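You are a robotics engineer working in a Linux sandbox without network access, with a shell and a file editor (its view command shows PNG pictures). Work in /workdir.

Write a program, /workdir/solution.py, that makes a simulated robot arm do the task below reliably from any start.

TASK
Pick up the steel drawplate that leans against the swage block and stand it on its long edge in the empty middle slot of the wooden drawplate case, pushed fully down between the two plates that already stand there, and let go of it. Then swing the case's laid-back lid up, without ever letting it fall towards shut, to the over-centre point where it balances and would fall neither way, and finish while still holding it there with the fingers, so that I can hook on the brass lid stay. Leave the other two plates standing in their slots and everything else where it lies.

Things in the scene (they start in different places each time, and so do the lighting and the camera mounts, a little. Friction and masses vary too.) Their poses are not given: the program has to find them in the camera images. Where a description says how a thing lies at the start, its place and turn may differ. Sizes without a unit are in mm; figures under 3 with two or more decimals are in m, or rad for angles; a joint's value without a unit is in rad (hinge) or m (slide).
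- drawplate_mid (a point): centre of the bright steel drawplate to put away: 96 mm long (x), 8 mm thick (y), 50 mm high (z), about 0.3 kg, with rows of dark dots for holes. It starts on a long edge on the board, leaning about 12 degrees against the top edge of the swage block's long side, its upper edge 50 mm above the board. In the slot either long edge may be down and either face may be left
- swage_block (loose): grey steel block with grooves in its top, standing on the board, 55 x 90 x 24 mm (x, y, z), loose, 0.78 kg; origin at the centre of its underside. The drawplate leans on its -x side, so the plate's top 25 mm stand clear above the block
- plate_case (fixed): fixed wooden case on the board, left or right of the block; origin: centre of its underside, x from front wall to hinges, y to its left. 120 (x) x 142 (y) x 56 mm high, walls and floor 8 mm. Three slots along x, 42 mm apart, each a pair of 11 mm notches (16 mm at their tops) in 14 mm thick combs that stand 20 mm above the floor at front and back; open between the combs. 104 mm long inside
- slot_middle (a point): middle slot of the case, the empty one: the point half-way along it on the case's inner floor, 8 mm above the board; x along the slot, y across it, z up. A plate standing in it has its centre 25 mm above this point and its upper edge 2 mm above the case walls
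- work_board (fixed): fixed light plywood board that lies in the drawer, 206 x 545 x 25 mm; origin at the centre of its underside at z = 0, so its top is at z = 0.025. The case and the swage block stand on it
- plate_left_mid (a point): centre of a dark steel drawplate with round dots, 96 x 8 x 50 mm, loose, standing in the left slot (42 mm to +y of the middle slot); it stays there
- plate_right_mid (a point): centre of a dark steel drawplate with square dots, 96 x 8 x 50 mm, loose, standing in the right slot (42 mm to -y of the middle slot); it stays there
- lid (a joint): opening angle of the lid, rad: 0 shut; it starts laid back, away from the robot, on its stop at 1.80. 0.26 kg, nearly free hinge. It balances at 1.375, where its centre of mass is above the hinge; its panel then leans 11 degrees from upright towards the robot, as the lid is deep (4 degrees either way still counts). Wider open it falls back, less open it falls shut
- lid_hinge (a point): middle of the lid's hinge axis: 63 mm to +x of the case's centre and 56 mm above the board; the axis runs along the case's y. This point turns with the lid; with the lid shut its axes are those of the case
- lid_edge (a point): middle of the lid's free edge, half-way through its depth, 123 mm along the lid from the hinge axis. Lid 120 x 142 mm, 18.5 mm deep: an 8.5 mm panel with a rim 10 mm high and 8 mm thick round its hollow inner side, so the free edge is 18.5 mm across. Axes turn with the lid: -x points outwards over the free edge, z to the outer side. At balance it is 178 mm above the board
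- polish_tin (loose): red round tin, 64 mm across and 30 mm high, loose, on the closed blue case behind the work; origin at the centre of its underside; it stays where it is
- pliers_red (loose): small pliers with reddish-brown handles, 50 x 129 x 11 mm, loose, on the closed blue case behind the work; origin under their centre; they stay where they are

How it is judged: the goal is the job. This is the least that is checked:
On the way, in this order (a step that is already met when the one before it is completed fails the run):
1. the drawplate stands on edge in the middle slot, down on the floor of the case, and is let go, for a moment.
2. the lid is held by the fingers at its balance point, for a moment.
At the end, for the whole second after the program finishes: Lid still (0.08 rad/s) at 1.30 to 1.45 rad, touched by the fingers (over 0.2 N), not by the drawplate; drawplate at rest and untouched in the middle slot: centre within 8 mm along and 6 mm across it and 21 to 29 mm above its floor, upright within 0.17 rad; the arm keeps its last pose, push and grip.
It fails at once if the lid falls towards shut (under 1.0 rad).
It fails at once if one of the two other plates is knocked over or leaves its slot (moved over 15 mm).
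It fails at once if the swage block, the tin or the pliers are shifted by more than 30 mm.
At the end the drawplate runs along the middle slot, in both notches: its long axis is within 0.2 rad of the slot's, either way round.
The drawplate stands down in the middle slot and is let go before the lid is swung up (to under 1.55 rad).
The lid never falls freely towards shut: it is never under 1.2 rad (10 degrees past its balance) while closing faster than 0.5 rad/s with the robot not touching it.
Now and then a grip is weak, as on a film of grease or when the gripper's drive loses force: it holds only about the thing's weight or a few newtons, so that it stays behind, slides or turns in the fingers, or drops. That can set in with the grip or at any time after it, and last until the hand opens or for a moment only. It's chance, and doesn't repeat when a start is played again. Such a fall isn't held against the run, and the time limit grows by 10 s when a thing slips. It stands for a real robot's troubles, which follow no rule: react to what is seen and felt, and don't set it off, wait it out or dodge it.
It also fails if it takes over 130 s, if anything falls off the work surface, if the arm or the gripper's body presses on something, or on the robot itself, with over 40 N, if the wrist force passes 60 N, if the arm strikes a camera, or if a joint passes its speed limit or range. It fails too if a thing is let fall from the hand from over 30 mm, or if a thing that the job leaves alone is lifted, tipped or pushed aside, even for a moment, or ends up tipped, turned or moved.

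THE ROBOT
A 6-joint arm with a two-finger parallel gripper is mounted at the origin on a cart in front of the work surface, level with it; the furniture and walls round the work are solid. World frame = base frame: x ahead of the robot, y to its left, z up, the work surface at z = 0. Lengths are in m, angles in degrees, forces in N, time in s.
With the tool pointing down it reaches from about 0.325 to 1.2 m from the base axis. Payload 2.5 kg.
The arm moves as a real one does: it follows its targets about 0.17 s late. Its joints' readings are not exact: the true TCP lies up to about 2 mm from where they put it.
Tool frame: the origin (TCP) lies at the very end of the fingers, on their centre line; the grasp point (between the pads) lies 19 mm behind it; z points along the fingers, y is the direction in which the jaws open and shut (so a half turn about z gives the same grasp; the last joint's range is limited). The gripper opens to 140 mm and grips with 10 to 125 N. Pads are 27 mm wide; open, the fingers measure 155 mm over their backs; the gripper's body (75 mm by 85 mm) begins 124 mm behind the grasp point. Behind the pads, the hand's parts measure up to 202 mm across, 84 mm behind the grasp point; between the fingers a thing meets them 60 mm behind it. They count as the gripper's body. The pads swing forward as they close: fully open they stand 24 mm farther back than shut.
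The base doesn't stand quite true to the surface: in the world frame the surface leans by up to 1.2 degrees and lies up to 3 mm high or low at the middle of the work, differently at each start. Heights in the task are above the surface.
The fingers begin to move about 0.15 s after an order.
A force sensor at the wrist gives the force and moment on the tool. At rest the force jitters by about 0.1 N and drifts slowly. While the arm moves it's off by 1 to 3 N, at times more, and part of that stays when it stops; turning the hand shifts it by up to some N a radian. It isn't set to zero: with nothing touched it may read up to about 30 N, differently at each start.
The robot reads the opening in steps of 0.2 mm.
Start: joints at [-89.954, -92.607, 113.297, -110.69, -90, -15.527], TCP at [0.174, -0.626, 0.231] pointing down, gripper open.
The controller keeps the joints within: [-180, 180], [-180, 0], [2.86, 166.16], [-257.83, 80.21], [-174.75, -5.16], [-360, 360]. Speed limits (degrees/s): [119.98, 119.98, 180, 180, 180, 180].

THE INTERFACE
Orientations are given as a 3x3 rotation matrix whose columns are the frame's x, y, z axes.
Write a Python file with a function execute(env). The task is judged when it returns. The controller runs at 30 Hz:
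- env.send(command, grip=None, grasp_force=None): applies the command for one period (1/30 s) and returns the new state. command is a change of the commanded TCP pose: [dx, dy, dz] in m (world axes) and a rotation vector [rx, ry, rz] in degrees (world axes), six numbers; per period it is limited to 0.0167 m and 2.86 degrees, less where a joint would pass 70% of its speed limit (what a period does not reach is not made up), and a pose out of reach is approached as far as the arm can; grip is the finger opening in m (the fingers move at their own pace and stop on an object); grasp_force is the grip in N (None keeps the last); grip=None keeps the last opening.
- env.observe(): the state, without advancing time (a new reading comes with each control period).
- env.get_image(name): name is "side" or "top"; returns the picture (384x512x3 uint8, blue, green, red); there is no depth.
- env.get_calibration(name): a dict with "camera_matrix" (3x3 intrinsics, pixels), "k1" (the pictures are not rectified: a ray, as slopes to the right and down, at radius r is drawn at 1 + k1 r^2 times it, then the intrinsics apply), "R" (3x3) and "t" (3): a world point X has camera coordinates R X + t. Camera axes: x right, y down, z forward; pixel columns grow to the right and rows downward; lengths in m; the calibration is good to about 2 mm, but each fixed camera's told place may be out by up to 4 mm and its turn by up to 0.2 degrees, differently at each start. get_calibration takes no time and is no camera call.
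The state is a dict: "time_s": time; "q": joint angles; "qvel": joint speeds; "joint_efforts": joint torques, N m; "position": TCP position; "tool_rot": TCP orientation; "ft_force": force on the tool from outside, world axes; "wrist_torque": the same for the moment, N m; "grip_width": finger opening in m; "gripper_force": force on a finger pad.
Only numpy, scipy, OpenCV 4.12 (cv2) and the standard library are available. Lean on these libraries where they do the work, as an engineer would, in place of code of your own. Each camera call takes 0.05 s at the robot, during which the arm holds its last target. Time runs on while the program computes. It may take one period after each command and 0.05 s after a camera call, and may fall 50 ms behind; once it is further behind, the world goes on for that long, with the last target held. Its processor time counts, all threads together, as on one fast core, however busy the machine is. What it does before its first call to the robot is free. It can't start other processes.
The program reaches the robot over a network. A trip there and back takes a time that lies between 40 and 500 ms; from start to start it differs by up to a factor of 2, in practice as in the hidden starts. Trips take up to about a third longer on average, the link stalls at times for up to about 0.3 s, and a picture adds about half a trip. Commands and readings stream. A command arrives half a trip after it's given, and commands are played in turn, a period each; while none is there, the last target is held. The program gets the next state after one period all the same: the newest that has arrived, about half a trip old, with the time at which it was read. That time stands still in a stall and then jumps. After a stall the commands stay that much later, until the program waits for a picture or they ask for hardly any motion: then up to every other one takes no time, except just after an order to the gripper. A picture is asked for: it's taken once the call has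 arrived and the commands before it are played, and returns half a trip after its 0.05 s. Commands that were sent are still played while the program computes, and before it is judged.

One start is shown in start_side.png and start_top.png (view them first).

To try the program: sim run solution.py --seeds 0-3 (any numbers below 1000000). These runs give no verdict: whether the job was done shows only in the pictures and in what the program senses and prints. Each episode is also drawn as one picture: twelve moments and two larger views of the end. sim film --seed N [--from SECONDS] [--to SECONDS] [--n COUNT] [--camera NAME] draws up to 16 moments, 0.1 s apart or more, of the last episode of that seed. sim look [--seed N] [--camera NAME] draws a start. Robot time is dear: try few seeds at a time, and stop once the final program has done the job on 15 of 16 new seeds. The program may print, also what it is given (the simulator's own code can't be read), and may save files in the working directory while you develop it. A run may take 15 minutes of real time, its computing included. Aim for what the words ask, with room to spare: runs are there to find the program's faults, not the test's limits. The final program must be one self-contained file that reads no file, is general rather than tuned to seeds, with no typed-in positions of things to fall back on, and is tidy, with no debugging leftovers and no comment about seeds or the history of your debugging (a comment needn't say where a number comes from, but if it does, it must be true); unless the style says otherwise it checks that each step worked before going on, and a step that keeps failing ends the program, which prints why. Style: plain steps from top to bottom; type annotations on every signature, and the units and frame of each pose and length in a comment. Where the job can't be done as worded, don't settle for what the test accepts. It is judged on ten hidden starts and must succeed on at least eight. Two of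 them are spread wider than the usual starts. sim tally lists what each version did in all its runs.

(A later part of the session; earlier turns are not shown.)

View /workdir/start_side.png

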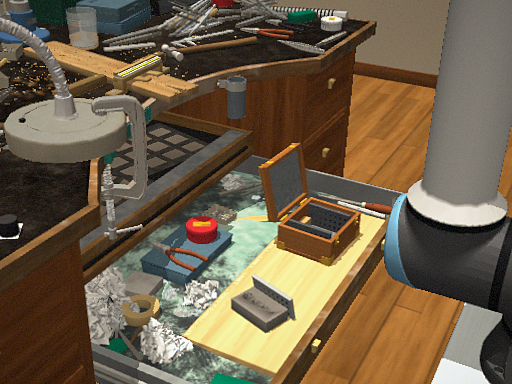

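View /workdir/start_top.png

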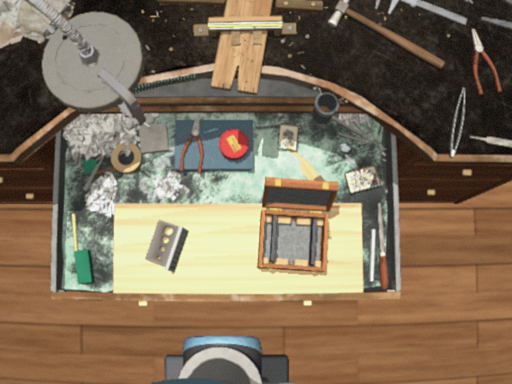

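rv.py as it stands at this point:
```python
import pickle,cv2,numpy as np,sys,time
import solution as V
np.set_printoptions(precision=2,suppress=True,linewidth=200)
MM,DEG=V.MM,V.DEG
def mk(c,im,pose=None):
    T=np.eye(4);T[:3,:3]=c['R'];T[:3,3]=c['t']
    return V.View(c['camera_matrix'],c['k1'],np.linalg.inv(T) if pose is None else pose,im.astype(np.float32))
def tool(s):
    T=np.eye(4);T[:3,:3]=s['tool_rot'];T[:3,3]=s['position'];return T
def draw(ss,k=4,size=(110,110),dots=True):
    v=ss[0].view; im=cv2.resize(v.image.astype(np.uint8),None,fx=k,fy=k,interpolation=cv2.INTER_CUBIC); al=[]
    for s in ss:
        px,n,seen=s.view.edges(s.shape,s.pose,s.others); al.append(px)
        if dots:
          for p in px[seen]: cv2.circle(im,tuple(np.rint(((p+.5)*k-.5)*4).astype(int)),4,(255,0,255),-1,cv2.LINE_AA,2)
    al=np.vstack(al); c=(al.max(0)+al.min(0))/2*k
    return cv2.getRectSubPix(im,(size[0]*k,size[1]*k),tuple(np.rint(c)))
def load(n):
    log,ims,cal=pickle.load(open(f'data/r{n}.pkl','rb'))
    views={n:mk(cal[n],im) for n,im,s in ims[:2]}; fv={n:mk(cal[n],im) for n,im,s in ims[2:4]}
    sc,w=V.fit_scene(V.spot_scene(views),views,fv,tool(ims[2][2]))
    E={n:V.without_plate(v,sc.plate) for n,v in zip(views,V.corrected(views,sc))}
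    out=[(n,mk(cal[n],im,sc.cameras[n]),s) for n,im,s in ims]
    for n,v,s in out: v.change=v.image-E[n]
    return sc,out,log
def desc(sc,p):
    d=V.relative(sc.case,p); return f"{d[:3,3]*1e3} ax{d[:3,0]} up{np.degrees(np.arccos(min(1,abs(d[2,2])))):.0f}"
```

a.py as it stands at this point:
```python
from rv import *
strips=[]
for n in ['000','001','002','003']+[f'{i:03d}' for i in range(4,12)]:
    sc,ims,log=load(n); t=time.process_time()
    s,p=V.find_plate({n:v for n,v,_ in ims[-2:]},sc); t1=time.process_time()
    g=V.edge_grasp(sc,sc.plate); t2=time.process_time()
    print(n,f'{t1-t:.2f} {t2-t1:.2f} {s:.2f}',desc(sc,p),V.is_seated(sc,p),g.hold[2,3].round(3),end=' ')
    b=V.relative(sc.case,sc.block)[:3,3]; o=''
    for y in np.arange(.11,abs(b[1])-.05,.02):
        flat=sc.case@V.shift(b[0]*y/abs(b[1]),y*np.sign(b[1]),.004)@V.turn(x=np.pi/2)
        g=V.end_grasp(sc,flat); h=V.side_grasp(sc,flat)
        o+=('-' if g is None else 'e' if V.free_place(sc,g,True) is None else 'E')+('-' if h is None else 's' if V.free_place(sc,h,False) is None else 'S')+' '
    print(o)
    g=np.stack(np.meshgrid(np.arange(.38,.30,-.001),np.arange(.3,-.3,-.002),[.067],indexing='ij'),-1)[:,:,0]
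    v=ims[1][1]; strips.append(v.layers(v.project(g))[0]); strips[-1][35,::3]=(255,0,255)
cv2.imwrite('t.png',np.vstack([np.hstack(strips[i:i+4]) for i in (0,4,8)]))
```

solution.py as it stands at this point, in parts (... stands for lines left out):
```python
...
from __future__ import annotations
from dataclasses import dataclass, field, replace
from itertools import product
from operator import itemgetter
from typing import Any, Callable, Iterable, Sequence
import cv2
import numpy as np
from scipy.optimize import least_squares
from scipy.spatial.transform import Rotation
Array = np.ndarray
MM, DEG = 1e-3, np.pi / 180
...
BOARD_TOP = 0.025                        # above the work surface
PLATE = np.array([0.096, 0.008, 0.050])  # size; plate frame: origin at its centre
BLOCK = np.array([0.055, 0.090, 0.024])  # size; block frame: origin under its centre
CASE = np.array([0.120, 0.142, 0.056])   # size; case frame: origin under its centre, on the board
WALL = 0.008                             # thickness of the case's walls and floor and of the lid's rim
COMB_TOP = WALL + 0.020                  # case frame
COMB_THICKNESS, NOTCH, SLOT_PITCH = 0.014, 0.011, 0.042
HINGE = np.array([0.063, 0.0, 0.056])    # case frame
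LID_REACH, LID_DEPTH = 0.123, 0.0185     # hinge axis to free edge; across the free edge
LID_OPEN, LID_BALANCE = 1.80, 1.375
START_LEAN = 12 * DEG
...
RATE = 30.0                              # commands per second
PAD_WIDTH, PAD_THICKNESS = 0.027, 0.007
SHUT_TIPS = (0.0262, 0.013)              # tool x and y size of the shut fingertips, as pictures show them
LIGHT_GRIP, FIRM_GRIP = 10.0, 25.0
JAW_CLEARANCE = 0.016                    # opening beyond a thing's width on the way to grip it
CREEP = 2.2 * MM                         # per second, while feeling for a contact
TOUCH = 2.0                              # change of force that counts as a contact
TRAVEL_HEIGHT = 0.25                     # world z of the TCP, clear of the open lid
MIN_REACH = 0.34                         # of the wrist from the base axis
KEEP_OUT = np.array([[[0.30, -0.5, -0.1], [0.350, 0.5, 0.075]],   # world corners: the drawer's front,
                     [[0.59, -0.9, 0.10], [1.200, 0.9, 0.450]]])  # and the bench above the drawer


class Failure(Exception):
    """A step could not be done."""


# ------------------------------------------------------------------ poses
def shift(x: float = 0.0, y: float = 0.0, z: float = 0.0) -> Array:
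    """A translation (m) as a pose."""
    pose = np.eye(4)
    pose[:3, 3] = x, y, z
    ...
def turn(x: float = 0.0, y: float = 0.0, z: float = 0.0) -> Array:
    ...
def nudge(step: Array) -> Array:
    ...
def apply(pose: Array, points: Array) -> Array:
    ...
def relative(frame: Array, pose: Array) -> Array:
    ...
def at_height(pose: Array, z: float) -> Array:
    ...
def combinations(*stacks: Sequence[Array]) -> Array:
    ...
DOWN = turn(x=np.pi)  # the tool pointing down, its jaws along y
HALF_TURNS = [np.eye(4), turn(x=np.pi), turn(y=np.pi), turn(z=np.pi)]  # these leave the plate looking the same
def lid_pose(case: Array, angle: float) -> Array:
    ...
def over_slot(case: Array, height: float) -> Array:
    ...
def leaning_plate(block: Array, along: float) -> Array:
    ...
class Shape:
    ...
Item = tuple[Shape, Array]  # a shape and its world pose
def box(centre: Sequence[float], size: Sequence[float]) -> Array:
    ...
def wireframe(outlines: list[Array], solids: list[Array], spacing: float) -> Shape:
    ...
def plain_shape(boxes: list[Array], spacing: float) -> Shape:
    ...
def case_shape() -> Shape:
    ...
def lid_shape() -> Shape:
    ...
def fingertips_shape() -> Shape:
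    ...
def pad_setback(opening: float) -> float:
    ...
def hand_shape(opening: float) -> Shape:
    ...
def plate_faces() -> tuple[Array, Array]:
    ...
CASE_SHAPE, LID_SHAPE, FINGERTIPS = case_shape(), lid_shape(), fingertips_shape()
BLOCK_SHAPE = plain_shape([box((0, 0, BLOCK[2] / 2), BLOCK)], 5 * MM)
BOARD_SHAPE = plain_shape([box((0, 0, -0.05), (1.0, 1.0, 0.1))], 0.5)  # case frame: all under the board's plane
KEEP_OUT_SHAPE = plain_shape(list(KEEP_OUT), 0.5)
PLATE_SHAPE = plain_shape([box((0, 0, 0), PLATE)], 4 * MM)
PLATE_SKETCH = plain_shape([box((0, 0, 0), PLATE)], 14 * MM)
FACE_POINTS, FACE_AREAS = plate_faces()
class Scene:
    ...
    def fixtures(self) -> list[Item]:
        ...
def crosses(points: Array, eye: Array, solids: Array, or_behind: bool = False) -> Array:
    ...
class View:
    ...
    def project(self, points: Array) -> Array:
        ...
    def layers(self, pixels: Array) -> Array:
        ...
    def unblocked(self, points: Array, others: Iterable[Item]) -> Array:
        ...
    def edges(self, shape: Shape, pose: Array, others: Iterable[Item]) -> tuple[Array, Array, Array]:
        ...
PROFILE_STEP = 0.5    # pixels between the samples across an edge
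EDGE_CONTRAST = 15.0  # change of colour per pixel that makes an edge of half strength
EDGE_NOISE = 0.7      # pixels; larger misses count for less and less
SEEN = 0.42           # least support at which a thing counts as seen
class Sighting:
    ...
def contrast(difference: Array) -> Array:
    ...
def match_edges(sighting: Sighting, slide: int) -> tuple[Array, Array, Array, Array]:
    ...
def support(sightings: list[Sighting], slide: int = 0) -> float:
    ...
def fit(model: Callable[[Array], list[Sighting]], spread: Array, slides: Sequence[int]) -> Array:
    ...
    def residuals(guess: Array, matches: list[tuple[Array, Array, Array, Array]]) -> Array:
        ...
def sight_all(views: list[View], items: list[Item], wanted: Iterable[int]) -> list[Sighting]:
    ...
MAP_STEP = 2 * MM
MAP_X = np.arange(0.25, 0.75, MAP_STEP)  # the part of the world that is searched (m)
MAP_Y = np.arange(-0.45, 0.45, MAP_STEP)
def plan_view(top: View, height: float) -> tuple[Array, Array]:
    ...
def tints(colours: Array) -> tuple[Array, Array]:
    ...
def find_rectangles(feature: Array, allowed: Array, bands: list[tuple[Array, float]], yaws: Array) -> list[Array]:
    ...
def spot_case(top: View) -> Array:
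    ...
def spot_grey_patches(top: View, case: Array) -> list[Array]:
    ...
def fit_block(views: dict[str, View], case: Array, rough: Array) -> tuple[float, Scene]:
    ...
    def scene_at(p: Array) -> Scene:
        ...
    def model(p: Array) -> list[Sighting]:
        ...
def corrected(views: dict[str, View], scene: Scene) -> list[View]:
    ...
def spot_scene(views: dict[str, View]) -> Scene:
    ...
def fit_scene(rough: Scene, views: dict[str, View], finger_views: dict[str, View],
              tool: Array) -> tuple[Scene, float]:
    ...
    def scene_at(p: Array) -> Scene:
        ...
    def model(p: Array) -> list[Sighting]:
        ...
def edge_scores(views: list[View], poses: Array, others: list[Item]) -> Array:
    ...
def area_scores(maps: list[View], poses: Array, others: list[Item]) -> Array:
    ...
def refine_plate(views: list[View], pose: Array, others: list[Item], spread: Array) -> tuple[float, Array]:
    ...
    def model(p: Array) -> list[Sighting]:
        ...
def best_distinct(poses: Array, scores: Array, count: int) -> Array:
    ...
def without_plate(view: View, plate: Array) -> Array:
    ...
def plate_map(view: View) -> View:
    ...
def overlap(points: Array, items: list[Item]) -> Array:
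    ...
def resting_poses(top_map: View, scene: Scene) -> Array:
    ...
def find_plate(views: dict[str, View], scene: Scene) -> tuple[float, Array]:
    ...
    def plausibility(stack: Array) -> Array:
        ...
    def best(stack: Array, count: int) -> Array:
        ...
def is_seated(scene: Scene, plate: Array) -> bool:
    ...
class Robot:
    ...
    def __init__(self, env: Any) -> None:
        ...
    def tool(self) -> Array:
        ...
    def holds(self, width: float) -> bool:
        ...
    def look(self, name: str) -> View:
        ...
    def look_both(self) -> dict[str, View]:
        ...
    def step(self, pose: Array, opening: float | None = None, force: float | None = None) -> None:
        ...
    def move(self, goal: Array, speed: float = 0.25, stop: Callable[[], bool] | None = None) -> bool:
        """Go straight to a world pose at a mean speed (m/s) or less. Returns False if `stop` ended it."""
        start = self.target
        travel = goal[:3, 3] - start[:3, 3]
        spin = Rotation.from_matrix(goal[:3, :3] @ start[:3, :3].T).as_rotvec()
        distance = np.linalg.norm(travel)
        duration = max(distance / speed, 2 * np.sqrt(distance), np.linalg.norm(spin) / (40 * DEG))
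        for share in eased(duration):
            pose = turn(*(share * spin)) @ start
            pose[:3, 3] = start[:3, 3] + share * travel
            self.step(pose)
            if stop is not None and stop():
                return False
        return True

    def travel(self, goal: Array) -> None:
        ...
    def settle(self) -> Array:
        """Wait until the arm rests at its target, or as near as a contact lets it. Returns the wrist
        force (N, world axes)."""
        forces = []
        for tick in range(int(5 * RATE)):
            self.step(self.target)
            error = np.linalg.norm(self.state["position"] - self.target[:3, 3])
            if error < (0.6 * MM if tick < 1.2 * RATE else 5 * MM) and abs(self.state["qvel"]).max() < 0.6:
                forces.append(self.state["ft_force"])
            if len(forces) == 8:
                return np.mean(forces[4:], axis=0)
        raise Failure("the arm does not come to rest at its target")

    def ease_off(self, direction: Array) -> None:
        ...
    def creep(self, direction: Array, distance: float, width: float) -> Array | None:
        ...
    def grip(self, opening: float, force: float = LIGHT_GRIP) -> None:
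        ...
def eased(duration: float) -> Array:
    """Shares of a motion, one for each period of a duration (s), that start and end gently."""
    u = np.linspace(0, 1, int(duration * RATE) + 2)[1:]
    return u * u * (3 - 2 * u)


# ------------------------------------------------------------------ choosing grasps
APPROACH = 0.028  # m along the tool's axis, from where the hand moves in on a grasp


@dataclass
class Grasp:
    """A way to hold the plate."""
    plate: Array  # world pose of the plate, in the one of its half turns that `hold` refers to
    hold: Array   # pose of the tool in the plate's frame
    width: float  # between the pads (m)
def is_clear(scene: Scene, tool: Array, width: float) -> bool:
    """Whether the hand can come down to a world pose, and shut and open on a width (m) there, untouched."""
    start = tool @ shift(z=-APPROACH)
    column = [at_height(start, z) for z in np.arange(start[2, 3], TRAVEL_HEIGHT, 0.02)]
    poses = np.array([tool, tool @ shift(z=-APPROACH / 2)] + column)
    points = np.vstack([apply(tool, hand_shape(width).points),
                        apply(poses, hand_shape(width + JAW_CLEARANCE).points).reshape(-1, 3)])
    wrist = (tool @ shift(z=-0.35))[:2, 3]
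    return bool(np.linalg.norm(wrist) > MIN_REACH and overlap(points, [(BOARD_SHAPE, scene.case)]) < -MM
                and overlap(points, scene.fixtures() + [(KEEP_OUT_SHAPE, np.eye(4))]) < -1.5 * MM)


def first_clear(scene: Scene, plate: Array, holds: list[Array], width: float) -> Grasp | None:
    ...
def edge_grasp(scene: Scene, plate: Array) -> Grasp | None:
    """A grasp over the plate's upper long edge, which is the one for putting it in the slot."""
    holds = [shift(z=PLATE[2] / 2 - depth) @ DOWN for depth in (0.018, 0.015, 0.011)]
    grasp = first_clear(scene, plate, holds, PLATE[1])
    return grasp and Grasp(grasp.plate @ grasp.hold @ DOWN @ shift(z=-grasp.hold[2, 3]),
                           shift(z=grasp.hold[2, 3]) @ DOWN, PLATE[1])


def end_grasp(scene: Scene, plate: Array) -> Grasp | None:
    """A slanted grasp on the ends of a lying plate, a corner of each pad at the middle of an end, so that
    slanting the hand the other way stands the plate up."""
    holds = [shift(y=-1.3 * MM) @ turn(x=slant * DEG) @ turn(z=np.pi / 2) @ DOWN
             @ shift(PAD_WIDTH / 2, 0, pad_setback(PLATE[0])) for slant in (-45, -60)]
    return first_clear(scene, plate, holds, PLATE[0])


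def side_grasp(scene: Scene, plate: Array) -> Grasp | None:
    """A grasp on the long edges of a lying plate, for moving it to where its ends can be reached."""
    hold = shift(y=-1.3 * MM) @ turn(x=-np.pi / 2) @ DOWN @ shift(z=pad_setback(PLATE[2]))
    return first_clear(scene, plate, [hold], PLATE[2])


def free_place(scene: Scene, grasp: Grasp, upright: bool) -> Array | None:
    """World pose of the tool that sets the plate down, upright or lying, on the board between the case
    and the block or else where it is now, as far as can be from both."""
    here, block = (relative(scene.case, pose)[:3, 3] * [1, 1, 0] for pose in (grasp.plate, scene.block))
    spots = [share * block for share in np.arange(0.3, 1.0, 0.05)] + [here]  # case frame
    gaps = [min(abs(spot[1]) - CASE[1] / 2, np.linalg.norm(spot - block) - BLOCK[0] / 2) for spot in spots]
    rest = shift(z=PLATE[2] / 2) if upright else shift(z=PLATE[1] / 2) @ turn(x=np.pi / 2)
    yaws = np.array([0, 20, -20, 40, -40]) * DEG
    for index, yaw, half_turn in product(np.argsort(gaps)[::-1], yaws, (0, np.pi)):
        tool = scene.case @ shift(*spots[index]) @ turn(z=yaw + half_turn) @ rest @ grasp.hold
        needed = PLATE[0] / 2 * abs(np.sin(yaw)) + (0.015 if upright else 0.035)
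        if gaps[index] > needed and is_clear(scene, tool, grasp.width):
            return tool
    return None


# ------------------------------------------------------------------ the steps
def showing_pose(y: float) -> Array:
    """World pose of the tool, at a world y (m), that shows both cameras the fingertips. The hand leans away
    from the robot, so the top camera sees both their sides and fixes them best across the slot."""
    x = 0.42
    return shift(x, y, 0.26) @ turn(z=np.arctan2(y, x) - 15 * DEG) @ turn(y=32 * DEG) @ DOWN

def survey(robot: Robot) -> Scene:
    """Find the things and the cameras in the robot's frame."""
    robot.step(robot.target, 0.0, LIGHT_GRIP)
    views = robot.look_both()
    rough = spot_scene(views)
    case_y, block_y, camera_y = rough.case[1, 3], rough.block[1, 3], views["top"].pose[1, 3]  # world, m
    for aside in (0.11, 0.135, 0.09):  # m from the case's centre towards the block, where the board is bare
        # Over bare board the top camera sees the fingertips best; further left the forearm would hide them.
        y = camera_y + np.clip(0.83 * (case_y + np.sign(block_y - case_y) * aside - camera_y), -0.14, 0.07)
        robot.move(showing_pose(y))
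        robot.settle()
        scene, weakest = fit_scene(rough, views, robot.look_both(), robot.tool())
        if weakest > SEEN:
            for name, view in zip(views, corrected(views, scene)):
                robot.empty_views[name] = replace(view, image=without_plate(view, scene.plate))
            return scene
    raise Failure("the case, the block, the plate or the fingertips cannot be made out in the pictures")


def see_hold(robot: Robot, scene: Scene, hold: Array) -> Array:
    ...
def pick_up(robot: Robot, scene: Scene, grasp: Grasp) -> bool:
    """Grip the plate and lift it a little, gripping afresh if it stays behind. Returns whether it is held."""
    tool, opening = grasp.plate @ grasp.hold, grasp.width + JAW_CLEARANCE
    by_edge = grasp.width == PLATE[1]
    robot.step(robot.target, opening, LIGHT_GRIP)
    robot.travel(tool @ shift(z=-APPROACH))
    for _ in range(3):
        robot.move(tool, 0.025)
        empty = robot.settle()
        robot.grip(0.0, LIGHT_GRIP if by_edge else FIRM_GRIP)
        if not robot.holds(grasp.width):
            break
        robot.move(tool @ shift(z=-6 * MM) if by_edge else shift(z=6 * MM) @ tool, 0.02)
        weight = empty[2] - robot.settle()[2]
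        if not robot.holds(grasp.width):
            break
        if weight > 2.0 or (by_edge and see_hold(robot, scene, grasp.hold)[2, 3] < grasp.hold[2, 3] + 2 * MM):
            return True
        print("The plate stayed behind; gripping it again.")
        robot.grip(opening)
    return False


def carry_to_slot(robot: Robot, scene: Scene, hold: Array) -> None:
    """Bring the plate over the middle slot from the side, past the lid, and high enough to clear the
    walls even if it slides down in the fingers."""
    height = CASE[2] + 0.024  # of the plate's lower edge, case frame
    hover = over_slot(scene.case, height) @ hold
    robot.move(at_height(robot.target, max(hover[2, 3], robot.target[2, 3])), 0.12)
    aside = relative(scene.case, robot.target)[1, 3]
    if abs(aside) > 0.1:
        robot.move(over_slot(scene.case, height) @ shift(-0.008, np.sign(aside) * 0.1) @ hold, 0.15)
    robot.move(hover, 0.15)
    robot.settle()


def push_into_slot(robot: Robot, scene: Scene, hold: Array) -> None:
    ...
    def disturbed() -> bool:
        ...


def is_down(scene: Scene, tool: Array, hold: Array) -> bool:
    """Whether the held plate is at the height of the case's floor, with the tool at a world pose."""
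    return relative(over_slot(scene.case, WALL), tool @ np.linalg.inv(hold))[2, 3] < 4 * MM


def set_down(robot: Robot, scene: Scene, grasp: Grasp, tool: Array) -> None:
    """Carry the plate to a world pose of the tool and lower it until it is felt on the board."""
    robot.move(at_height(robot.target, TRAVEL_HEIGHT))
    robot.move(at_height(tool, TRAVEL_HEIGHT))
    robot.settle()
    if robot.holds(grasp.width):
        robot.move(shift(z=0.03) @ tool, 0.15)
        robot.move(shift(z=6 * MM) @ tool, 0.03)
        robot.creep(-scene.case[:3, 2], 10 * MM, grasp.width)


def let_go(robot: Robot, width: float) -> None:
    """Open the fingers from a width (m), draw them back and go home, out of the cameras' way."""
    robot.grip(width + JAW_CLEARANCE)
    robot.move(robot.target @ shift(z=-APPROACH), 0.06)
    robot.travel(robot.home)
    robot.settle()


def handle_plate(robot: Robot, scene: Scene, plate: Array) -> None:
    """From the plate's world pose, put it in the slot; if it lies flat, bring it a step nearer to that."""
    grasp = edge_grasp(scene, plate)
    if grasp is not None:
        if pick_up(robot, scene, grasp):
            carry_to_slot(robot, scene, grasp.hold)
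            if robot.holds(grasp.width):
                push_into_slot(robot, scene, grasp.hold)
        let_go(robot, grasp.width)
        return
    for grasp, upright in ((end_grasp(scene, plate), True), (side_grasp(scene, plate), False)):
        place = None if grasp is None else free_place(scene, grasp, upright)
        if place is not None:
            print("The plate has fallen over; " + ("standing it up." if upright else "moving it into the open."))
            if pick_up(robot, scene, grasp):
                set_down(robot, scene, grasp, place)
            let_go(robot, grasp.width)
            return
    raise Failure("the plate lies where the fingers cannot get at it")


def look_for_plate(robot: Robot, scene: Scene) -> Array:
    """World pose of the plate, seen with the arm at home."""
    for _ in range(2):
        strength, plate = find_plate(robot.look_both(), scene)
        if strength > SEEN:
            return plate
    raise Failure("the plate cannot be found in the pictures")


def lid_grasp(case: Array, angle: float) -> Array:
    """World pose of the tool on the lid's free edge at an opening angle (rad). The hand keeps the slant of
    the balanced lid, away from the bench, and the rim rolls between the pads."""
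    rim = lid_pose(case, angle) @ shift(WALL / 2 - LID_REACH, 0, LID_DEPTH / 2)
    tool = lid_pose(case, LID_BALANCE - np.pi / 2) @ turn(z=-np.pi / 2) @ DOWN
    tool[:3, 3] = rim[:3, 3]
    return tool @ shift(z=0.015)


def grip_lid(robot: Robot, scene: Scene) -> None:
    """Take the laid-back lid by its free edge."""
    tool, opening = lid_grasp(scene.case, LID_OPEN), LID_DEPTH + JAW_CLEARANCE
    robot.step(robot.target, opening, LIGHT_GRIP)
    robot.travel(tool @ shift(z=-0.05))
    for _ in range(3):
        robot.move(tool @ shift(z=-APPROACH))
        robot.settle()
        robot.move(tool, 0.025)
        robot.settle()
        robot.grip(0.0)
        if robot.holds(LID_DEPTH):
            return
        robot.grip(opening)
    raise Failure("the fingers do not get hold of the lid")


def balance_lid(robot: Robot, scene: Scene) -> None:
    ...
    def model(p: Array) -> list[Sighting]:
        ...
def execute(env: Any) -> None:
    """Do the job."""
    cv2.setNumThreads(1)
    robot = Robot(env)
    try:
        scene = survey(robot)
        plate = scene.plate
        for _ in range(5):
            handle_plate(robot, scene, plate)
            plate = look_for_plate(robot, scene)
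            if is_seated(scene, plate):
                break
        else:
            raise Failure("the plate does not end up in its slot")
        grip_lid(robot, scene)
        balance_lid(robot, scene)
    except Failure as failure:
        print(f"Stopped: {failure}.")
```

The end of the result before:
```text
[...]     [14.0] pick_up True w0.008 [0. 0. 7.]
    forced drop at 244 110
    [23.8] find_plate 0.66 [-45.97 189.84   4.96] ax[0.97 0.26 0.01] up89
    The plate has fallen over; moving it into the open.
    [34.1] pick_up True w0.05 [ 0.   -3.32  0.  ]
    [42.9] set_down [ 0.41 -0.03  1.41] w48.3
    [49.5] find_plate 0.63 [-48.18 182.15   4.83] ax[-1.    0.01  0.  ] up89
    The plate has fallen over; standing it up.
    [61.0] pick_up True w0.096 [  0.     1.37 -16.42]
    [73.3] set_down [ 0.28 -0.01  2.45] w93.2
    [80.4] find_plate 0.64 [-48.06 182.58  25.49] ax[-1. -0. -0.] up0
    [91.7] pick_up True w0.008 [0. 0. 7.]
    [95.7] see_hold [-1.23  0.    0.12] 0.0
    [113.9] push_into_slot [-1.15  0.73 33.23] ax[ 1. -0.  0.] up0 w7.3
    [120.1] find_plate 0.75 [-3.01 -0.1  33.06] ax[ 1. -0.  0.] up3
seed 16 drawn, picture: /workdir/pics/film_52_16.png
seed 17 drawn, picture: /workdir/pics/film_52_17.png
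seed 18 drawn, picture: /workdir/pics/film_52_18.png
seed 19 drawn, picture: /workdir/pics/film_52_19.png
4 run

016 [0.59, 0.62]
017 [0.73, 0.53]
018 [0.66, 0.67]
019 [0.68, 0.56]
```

```bash
cd /workdir; cat > e.py <<'E'
from rv import *
def why(sc,t,w):
    start=t@V.shift(z=-V.APPROACH); col=[V.at_height(start,z) for z in np.arange(start[2,3],.25,.02)]
    o=''
    for nm,poses in(('at',[t]),('col',col)):
        P=V.apply(np.array(poses),V.hand_shape(w+V.JAW_CLEARANCE).points).reshape(-1,3)
        o+=nm+str(np.array([V.overlap(P,[i])*1e3 for i in sc.fixtures()+[(V.plain_shape([k],.5),np.eye(4)) for k in V.KEEP_OUT]]).round())
    return f"z{t[:3,2]} reach {np.linalg.norm((t@V.shift(z=-.35))[:2,3]):.2f} "+o
for n in('017','018','019'):
    sc,ims,log=load(n); k={'017':-2,'018':-2,'019':4}[n]
    s,p=V.find_plate({n:v for n,v,_ in ims[k:][:2]},sc); print(n,desc(sc,p),p[:3,3],V.relative(sc.case,sc.block)[:3,3])
    for sl in(-45,-60):
      for h in V.HALF_TURNS:
        t=p@h@V.shift(y=-1.3*MM)@V.turn(x=sl*DEG)@V.turn(z=np.pi/2)@V.DOWN@V.shift(.0135,0,V.pad_setback(.096))
        if t[2,2]<0: print('  ',why(sc,t,.096),V.is_clear(sc,t,.096))
    g=V.end_grasp(sc,p); print(g is not None, g and V.free_place(sc,g,True) is not None)
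for n in('016','019'):
    log=pickle.load(open(f'data/r{n}.pkl','rb'))[0]
    Q=np.array([abs(s['qvel'])/[120,120,180,180,180,180] for *_,s in log]); t=np.array([s['time_s'] for *_,s in log])
    print([(round(float(a),1),int(q.argmax()),round(float(q.max()),2)) for a,q in zip(t[::4],Q[::4]) if q.max()>.55])
E
python3 e.py; sim film --seed 16 --from 24 --to 50 --n 16
```

```text
017 [  31.96 -299.29    3.21] ax[ 0.98  0.22 -0.  ] up90 [ 0.46 -0.17  0.03] [ 0.   -0.36  0.  ]
   z[-0.1   0.71 -0.7 ] reach 0.64 at[-200. -200.   -3.  -22.  -21.]col[-216. -216.   -2.  -26.  -18.] True
   z[ 0.11 -0.69 -0.72] reach 0.43 at[-67. -32.  -9.  -9. -39.]col[-66. -35. -29. -11. -43.] True
   z[-0.07  0.51 -0.86] reach 0.58 at[-195. -195.   -8.  -20.  -25.]col[-206. -206.   -9.  -26.  -23.] True
   z[ 0.08 -0.48 -0.87] reach 0.44 at[-102.  -45.   -4.  -12.  -37.]col[-102.  -46.  -19.  -23.  -39.] True
True False
018 [-29.68 117.6    4.13] ax[-0.99  0.16  0.01] up89 [ 0.45 -0.05  0.03] [-0.02  0.23  0.  ]
   z[-0.24 -0.65 -0.72] reach 0.56 at[-21. -32. -29. -24.  31.]col[-41. -41. -30. -32.  37.] False
   z[ 0.26  0.67 -0.69] reach 0.46 at[  4.  -5. -62.   3. -57.]col[  3. -11. -82.  -7. -64.] False
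   z[-0.16 -0.45 -0.88] reach 0.52 at[-16. -27. -40. -18.   2.]col[-30. -31. -42. -31.   7.] False
   z[ 0.19  0.48 -0.86] reach 0.44 at[  3.  -5. -57.  -3. -50.]col[ -4. -11. -71. -23. -56.] False
False None
019 [-45.97 189.84   4.96] ax[0.97 0.26 0.01] up89 [0.44 0.04 0.03] [-0.08  0.3   0.  ]
   z[-0.01  0.72 -0.69] reach 0.49 at[-21. -17. -72.   0. -52.]col[-31. -18. -91.  -6. -51.] False
   z[ 0.04 -0.69 -0.72] reach 0.50 at[ -88. -118.  -36.    4.  -56.]col[-107. -137.  -34.   -9.  -57.] False
   z[-0.    0.52 -0.86] reach 0.46 at[-45. -40. -67.  -0. -53.]col[-50. -42. -81. -22. -53.] False
   z[ 0.04 -0.48 -0.88] reach 0.47 at[ -83. -113.  -47.   -1.  -55.]col[ -96. -127.  -49.  -20.  -56.] False
False None
[(49.8, 0, 0.6), (49.9, 0, 0.66), (50.1, 0, 0.68), (50.2, 0, 0.64)]
[(77.5, 0, 0.62), (77.6, 0, 0.68), (77.7, 0, 0.69), (77.9, 0, 0.62)]
picture: /workdir/pics/part_2_16.png
```

View /workdir/pics/part_2_16.png

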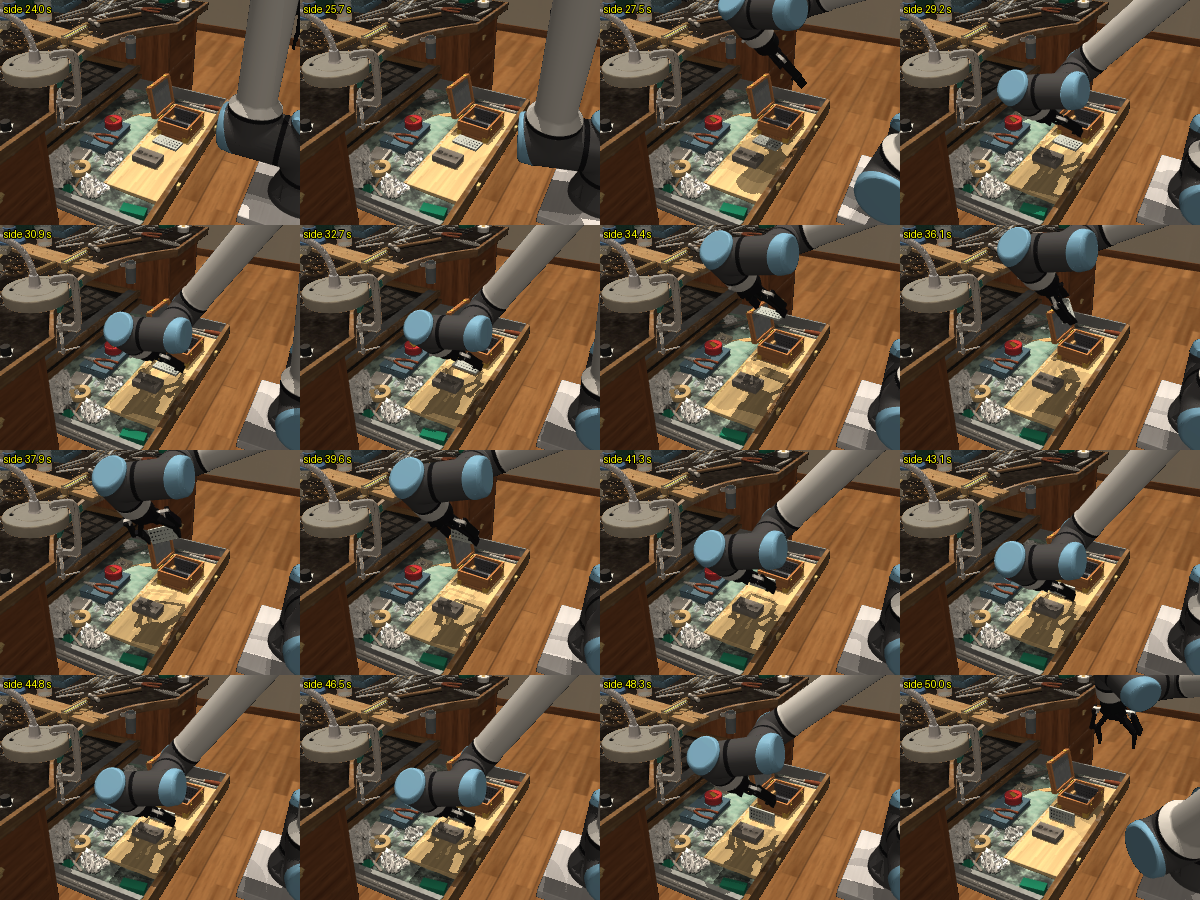

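```bash
cd /workdir; python3 - <<'E'
t=open('solution.py').read()
def rep(a,b):
    global t
    assert a in t,a
    t=t.replace(a,b)
def between(a,b,new):
    global t
    i=t.index(a); j=t.index(b,i); t=t[:i]+new+t[j:]
between("KEEP_OUT = ","\n\nclass Failure",'''KEEP_OUT = np.array([[[0.30, -0.50, -0.1], [0.35, 0.50, 0.075]],   # world corners: the drawer's front,
                     [[0.63, -0.28, 0.10], [1.20, 0.28, 0.450]],   # the bench above the drawer,
                     [[0.57, -0.90, 0.10], [1.20, -0.28, 0.45]],   # and its two wings
                     [[0.57, 0.280, 0.10], [1.20, 0.90, 0.450]]])
''')
rep("MIN_REACH = 0.34                         # of the wrist from the base axis","WRIST = 0.35                             # distance of the wrist behind the TCP\nMIN_REACH = 0.34                         # of the wrist from the base axis")
rep("shift(z=-0.35))[:2, 3]","shift(z=-WRIST))[:2, 3]")
rep('''        distance = np.linalg.norm(travel)
''','''        distance = max(np.linalg.norm(travel), np.linalg.norm((goal - start) @ [0, 0, -WRIST, 1]))
''')
rep("if error < (0.6 * MM if tick < 1.2 * RATE else 5 * MM) and abs","if (error < 0.6 * MM or tick > 1.3 * RATE) and abs")
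rep('''come to rest at its target")
''','''come to rest")

    def arrive(self) -> None:
        """Come to rest at the target in free space, making up any motion that the controller cut short."""
        goal = self.target
        for _ in range(3):
            self.settle()
            error = relative(goal, self.tool())
            if np.linalg.norm(error[:3, 3]) < 0.8 * MM and Rotation.from_matrix(error[:3, :3]).magnitude() < 0.5 * DEG:
                return
            self.target = self.tool()
            self.move(goal)
        raise Failure("the arm does not reach its target")
''')
between("def end_grasp(","def free_place(",'''def slanted_grasp(scene: Scene, plate: Array) -> Grasp | None:
    """A slanted grasp on the ends of a lying plate, a corner of each pad at the middle of an end, from
    which the hand can stand it up."""
    holds = [shift(y=-LYING_DEPTH) @ turn(x=-slant * DEG) @ turn(z=np.pi / 2) @ DOWN
             @ shift(PAD_WIDTH / 2, 0, pad_setback(PLATE[0])) for slant in (45, 60)]
    return first_clear(scene, plate, holds, PLATE[0])


def straight_grasp(scene: Scene, plate: Array) -> Grasp | None:
    """A grasp square to the face of a lying plate, on its long edges or its ends, for moving it."""
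    square = shift(y=-LYING_DEPTH) @ turn(x=-np.pi / 2) @ DOWN
    return (first_clear(scene, plate, [square @ shift(z=pad_setback(PLATE[2]))], PLATE[2])
            or first_clear(scene, plate, [square @ turn(z=np.pi / 2) @ shift(z=pad_setback(PLATE[0]))], PLATE[0]))


''')
rep('''APPROACH = 0.028  # m along the tool's axis, from where the hand moves in on a grasp
''','''APPROACH = 0.028        # m along the tool's axis, from where the hand moves in on a grasp
LYING_DEPTH = 1.3 * MM  # how far the pads reach past the middle of a lying plate's thickness
''')
between("def free_place(","# ------------------------------------------------------------------ the steps",'''def free_place(scene: Scene, grasp: Grasp, upright: bool) -> Array | None:
    """World pose in which the held plate can be set down, upright or lying, on the board between the case
    and the block, as far as can be from both."""
    block_x, block_y = relative(scene.case, scene.block)[:2, 3]
    shares = np.arange(0.3, 1.0, 0.05)  # of the way from the case to the block
    gaps = np.minimum(shares * abs(block_y) - CASE[1] / 2, (1 - shares) * abs(block_y) - BLOCK[0] / 2)
    rest = shift(z=PLATE[2] / 2) if upright else shift(z=PLATE[1] / 2) @ turn(x=np.pi / 2)
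    yaws = np.arctan2(*scene.case[[1, 0], 0]) * -1 + np.array([0, 15, -15, 30, -30]) * DEG  # case frame
    for index, yaw, half_turn in product(np.argsort(-gaps), yaws, (0, np.pi)):
        spot = shift(shares[index] * block_x, shares[index] * block_y)
        plate = scene.case @ spot @ turn(z=yaw + half_turn) @ rest
        reach = PLATE[0] / 2 * abs(np.sin(yaw)) + PLATE[1 if upright else 2] / 2
        if gaps[index] > reach + 0.008 and is_clear(scene, plate @ grasp.hold, grasp.width):
            return plate
    return None


'''.replace("np.arctan2(*scene.case[[1, 0], 0]) * -1 + np.array([0, 15, -15, 30, -30]) * DEG","np.array([0, 15, -15, 30, -30]) * DEG - np.arctan2(scene.case[1, 0], scene.case[0, 0])"))
between("def set_down(","def lid_grasp(",'''def let_go(robot: Robot, width: float) -> None:
    """Open the fingers from a width (m) and draw them back."""
    robot.grip(width + JAW_CLEARANCE)
    robot.move(robot.target @ shift(z=-APPROACH), 0.06)


def put_away(robot: Robot, scene: Scene, grasp: Grasp) -> None:
    """Take the standing plate to the slot and leave it there, unless it is lost on the way."""
    if pick_up(robot, scene, grasp):
        carry_to_slot(robot, scene, grasp.hold)
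        if robot.holds(grasp.width):
            push_into_slot(robot, scene, grasp.hold)
    let_go(robot, grasp.width)


def set_down(robot: Robot, scene: Scene, grasp: Grasp, place: Array) -> bool:
    """Move the lying plate to a world pose on the board. Returns whether it was felt to arrive there."""
    tool, felt = place @ grasp.hold, False
    if pick_up(robot, scene, grasp):
        robot.travel(shift(z=0.03) @ tool)
        robot.arrive()
        if robot.holds(grasp.width):
            robot.move(shift(z=6 * MM) @ tool, 0.03)
            felt = robot.creep(-scene.case[:3, 2], 10 * MM, grasp.width) is not None
    arrived = felt and abs(robot.tool()[2, 3] - tool[2, 3]) < 4 * MM
    let_go(robot, grasp.width)
    return arrived


def recover(robot: Robot, scene: Scene, plate: Array) -> Array:
    """Stand up a plate that lies at a world pose, or else move it into the open. Returns its new world pose."""
    for grasp, upright in ((slanted_grasp(scene, plate), True), (straight_grasp(scene, plate), False)):
        place = None if grasp is None else free_place(scene, grasp, upright)
        if place is not None:
            print("The plate has fallen over; " + ("standing it up." if upright else "moving it into the open."))
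            return place if set_down(robot, scene, grasp, place) else look_for_plate(robot, scene)
    raise Failure("the plate lies where the fingers cannot get at it")


def look_for_plate(robot: Robot, scene: Scene) -> Array:
    """Go home, out of the cameras' way, and find the plate's world pose."""
    robot.travel(robot.home)
    robot.arrive()
    for _ in range(2):
        strength, plate = find_plate(robot.look_both(), scene)
        if strength > SEEN:
            seen = relative(scene.case, plate)
            if seen[2, 3] > PLATE[1]:
                return plate
            # This low it lies flat on the board, which fixes its height better than the pictures do.
            yaw = np.arctan2(seen[1, 0], seen[0, 0])
            return scene.case @ shift(*seen[:2, 3], PLATE[1] / 2) @ turn(z=yaw) @ turn(x=np.pi / 2)
    raise Failure("the plate cannot be found in the pictures")


''')
between("        for _ in range(5):\n            handle","        else:\n            raise",'''        for _ in range(6):
            grasp = edge_grasp(scene, plate)
            if grasp is None:
                plate = recover(robot, scene, plate)
                continue
            put_away(robot, scene, grasp)
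            plate = look_for_plate(robot, scene)
            if is_seated(scene, plate):
                break
''')
rep('''    robot.travel(tool @ shift(z=-APPROACH))
''','''    robot.travel(tool @ shift(z=-APPROACH))
    robot.arrive()
''')
rep('''    robot.move(hover, 0.15)
    robot.settle()''','''    robot.move(hover, 0.15)
    robot.arrive()''')
rep('''        robot.move(tool @ shift(z=-APPROACH))
        robot.settle()''','''        robot.move(tool @ shift(z=-APPROACH))
        robot.arrive()''')
rep('''showing_pose(y))
        robot.settle()''','''showing_pose(y))
        robot.arrive()''')
open('solution.py','w').write(t)
E
cat > e.py <<'E'
from rv import *
def plan(sc,p):
    g=V.slanted_grasp(sc,p); h=V.straight_grasp(sc,p)
    if g and V.free_place(sc,g,True) is not None: return 'E'
    if h:
        q=V.free_place(sc,h,False)
        if q is None: return 's'
        g=V.slanted_grasp(sc,q)
        return 'S' if g and V.free_place(sc,g,True) is not None else 'x'
    return 'e' if g else '-'
for n in('017','018','019'):
    sc,ims,log=load(n); k={'017':-2,'018':-2,'019':4}[n]
    s,p=V.find_plate({n:v for n,v,_ in ims[k:][:2]},sc); print(n,plan(sc,p))
for i in range(20):
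    sc,ims,log=load(f'{i:03d}'); b=V.relative(sc.case,sc.block)[:3,3]; a=V.relative(sc.case,sc.plate); o=''; t=time.process_time()
    ys=np.arange(.105,abs(b[1])-.055,.015)
    for y in ys:
        u=(y-.1)/(abs(a[1,3])-.1)
        o+=plan(sc,sc.case@V.shift(a[0,3]*u-.008*(1-u),y*np.sign(b[1]),.004)@V.turn(z=u*np.arctan(a[1,0]/a[0,0]))@V.turn(x=np.pi/2))
    print(i,b*1e3,o,plan(sc,sc.block@V.shift(-.062,0,.004)@V.turn(z=np.pi/2)@V.turn(x=np.pi/2)),plan(sc,sc.block@V.shift(0,0,.028)@V.turn(z=np.pi/2)@V.turn(x=np.pi/2)),'case:',plan(sc,sc.case@V.shift(0,0,.032)@V.turn(x=np.pi/2)),plan(sc,sc.case@V.shift(0,.05,.062)@V.turn(x=np.pi/2)),round((time.process_time()-t)/(len(ys)+4),2))
E
OMP_NUM_THREADS=1 python3 e.py
```

```text
017 E
018 E
019 x
0 [  71.36 -265.16    0.  ] -SEEEEEE E E case: - S 0.03
1 [ 81.63 239.77   0.  ] --SEEE E E case: - S 0.03
2 [  34.32 -225.36    0.  ] SSSSS S E case: - S 0.04
3 [ -0.8  178.87   0.  ] SE S E case: - s 0.03
4 [  49.68 -238.4    -0.  ] EEEEEE E E case: - S 0.03
5 [  4.54 292.62   0.  ] -xxxxxxxx x x case: - x 0.23
6 [   1.81 -176.71    0.  ] ss s s case: - s 0.1
7 [-12.16 250.75  -0.  ] EEEEEEE E E case: - S 0.02
8 [ -51.18 -248.3     0.  ] EEEEEE E E case: - S 0.03
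9 [ 59.09 283.72   0.  ] ESSEEEEEE E E case: - S 0.03
10 [  56.29 -303.13    0.  ] EEEEEEEEEE E E case: - S 0.02
11 [ 110.92 -212.61    0.  ] -SSS E E case: - S 0.04
12 [-35.43 292.4    0.  ] EEEEEEEES S E case: - S 0.02
13 [ 21.63 230.5   -0.  ] EEEEE E E case: - S 0.05
14 [ 34.7  294.69  -0.  ] SSSSSSEEE E E case: - S 0.03
15 [  18.76 -169.66    0.  ] - s s case: - s 0.04
16 [  6.06 224.76  -0.  ] EEEEE E E case: - S 0.02
17 [   1.54 -361.42    0.  ] xxxxxxxxxxxxxx x E case: - x 0.06
18 [-24.67 228.51   0.  ] EEEEE E E case: - S 0.02
19 [-79.92 301.49   0.  ] ExEEEEExxx x E case: - x 0.22
```

```bash
cd /workdir; cat > f.py <<'E'
from rv import *
def why(sc,t,w):
    P=V.apply(t,V.hand_shape(w+V.JAW_CLEARANCE).points);Q=V.apply(t,V.hand_shape(w).points)
    return f"z{t[:3,2]} reach {np.linalg.norm((t@V.shift(z=-.35))[:2,3]):.2f} {np.array([V.overlap(P,[i])*1e3 for i in sc.fixtures()+[(V.plain_shape([k],.5),np.eye(4)) for k in V.KEEP_OUT]]).round()} {V.overlap(Q,[(V.BOARD_SHAPE,sc.case)])*1e3:.1f} {V.is_clear(sc,t,w)}"
for n in ('017','005','015'):
    sc,ims,log=load(n); b=V.relative(sc.case,sc.block)[:3,3]; print(n,sc.case[:3,3],np.degrees(sc.case[1,0]))
    for y in (.5,.65):
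      p=sc.case@V.shift(*b*y)@V.shift(z=.004)@V.turn(z=-sc.case[1,0])@V.turn(x=np.pi/2)
      hold=V.shift(y=-1.3*MM)@V.turn(x=-45*DEG)@V.turn(z=np.pi/2)@V.DOWN@V.shift(.0135,0,V.pad_setback(.096))
      for h in V.HALF_TURNS:
        t=p@h@hold
        if t[2,2]<0: print(' flat',why(sc,t,.096))
      for yaw in(0,np.pi): print(' up',why(sc,sc.case@V.shift(*b*y)@V.turn(z=yaw-sc.case[1,0])@V.shift(z=.025)@hold,.096))
E
python3 f.py
```

```text
017 [0.45 0.14 0.03] -3.666364789979939
 flat z[ 0.01  0.72 -0.7 ] reach 0.52 [ -90.  -90.  -54.    6.  -98.  -73. -309.] -2.7 False
 flat z[ 0.01 -0.7  -0.72] reach 0.47 [ -22.   -0. -132.    6.  -98. -219.  -73.] -2.7 False
 up z[ 0.01 -0.7  -0.72] reach 0.48 [ -23.    8. -149.    4.  -98. -236.  -73.] -5.9 False
 up z[ 0.01  0.72 -0.7 ] reach 0.53 [-108. -108.  -57.    5.  -98.  -73. -327.] -5.9 False
 flat z[ 0.01  0.72 -0.7 ] reach 0.55 [-144. -144.  -38.    9. -102.  -76. -363.] -2.7 False
 flat z[ 0.01 -0.7  -0.72] reach 0.45 [ -37.  -23.  -78.    8. -102. -164.  -77.] -2.7 False
 up z[ 0.01 -0.7  -0.72] reach 0.46 [ -30.  -20.  -96.    4. -102. -182.  -77.] -5.9 False
 up z[ 0.01  0.72 -0.7 ] reach 0.56 [-162. -162.  -29.    6. -102.  -58. -381.] -5.9 False
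005 [ 0.42 -0.17  0.02] -5.984490623221483
 flat z[ 0.    0.72 -0.7 ] reach 0.51 [ -16.    9.  -61.    8. -100.  -74. -293.] -2.7 False
 flat z[ 0.   -0.7  -0.72] reach 0.48 [ -53.  -66.  -37.    8. -100. -235.  -74.] -2.7 False
 up z[ 0.   -0.7  -0.72] reach 0.49 [ -71.  -83.  -25.    5. -100. -253.  -74.] -5.9 False
 up z[ 0.    0.72 -0.7 ] reach 0.52 [  -1.    9.  -72.    7. -100.  -74. -311.] -5.9 False
 flat z[ 0.    0.72 -0.7 ] reach 0.49 [ -22.    3.  -40.    2.  -95.  -69. -249.] -2.7 False
 flat z[ 0.   -0.7  -0.72] reach 0.50 [ -97. -104.  -17.    2.  -95. -279.  -69.] -2.7 False
 up z[ 0.   -0.7  -0.72] reach 0.51 [-115. -115.  -19.    2.  -95. -296.  -69.] -5.9 False
 up z[ 0.    0.72 -0.7 ] reach 0.50 [ -20.    6.  -50.    2.  -95.  -69. -267.] -5.9 False
015 [0.45 0.1  0.02] -12.880363686530144
 flat z[ 0.    0.72 -0.69] reach 0.49 [  -1.   -8.  -17.    3.  -96.  -70. -253.] -2.7 False
 flat z[ 0.   -0.69 -0.72] reach 0.50 [   4.    9.  -37.    3.  -96. -274.  -69.] -2.7 False
 up z[ 0.   -0.69 -0.72] reach 0.51 [   4.    9.  -55.    3.  -96. -292.  -69.] -5.9 False
 up z[ 0.    0.72 -0.69] reach 0.50 [  -6.  -16.  -13.    3.  -96.  -70. -271.] -5.9 False
 flat z[ 0.    0.72 -0.69] reach 0.50 [ -10.  -22.   -7.    6.  -99.  -73. -279.] -2.7 False
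 flat z[ 0.   -0.69 -0.72] reach 0.49 [   4.    9.  -19.    6.  -99. -249.  -72.] -2.7 False
 up z[ 0.   -0.69 -0.72] reach 0.49 [   4.    9.  -30.    6.  -99. -267.  -72.] -5.9 False
 up z[ 0.    0.72 -0.69] reach 0.51 [ -28.  -29.   -3.    6.  -99.  -73. -296.] -5.9 False
```

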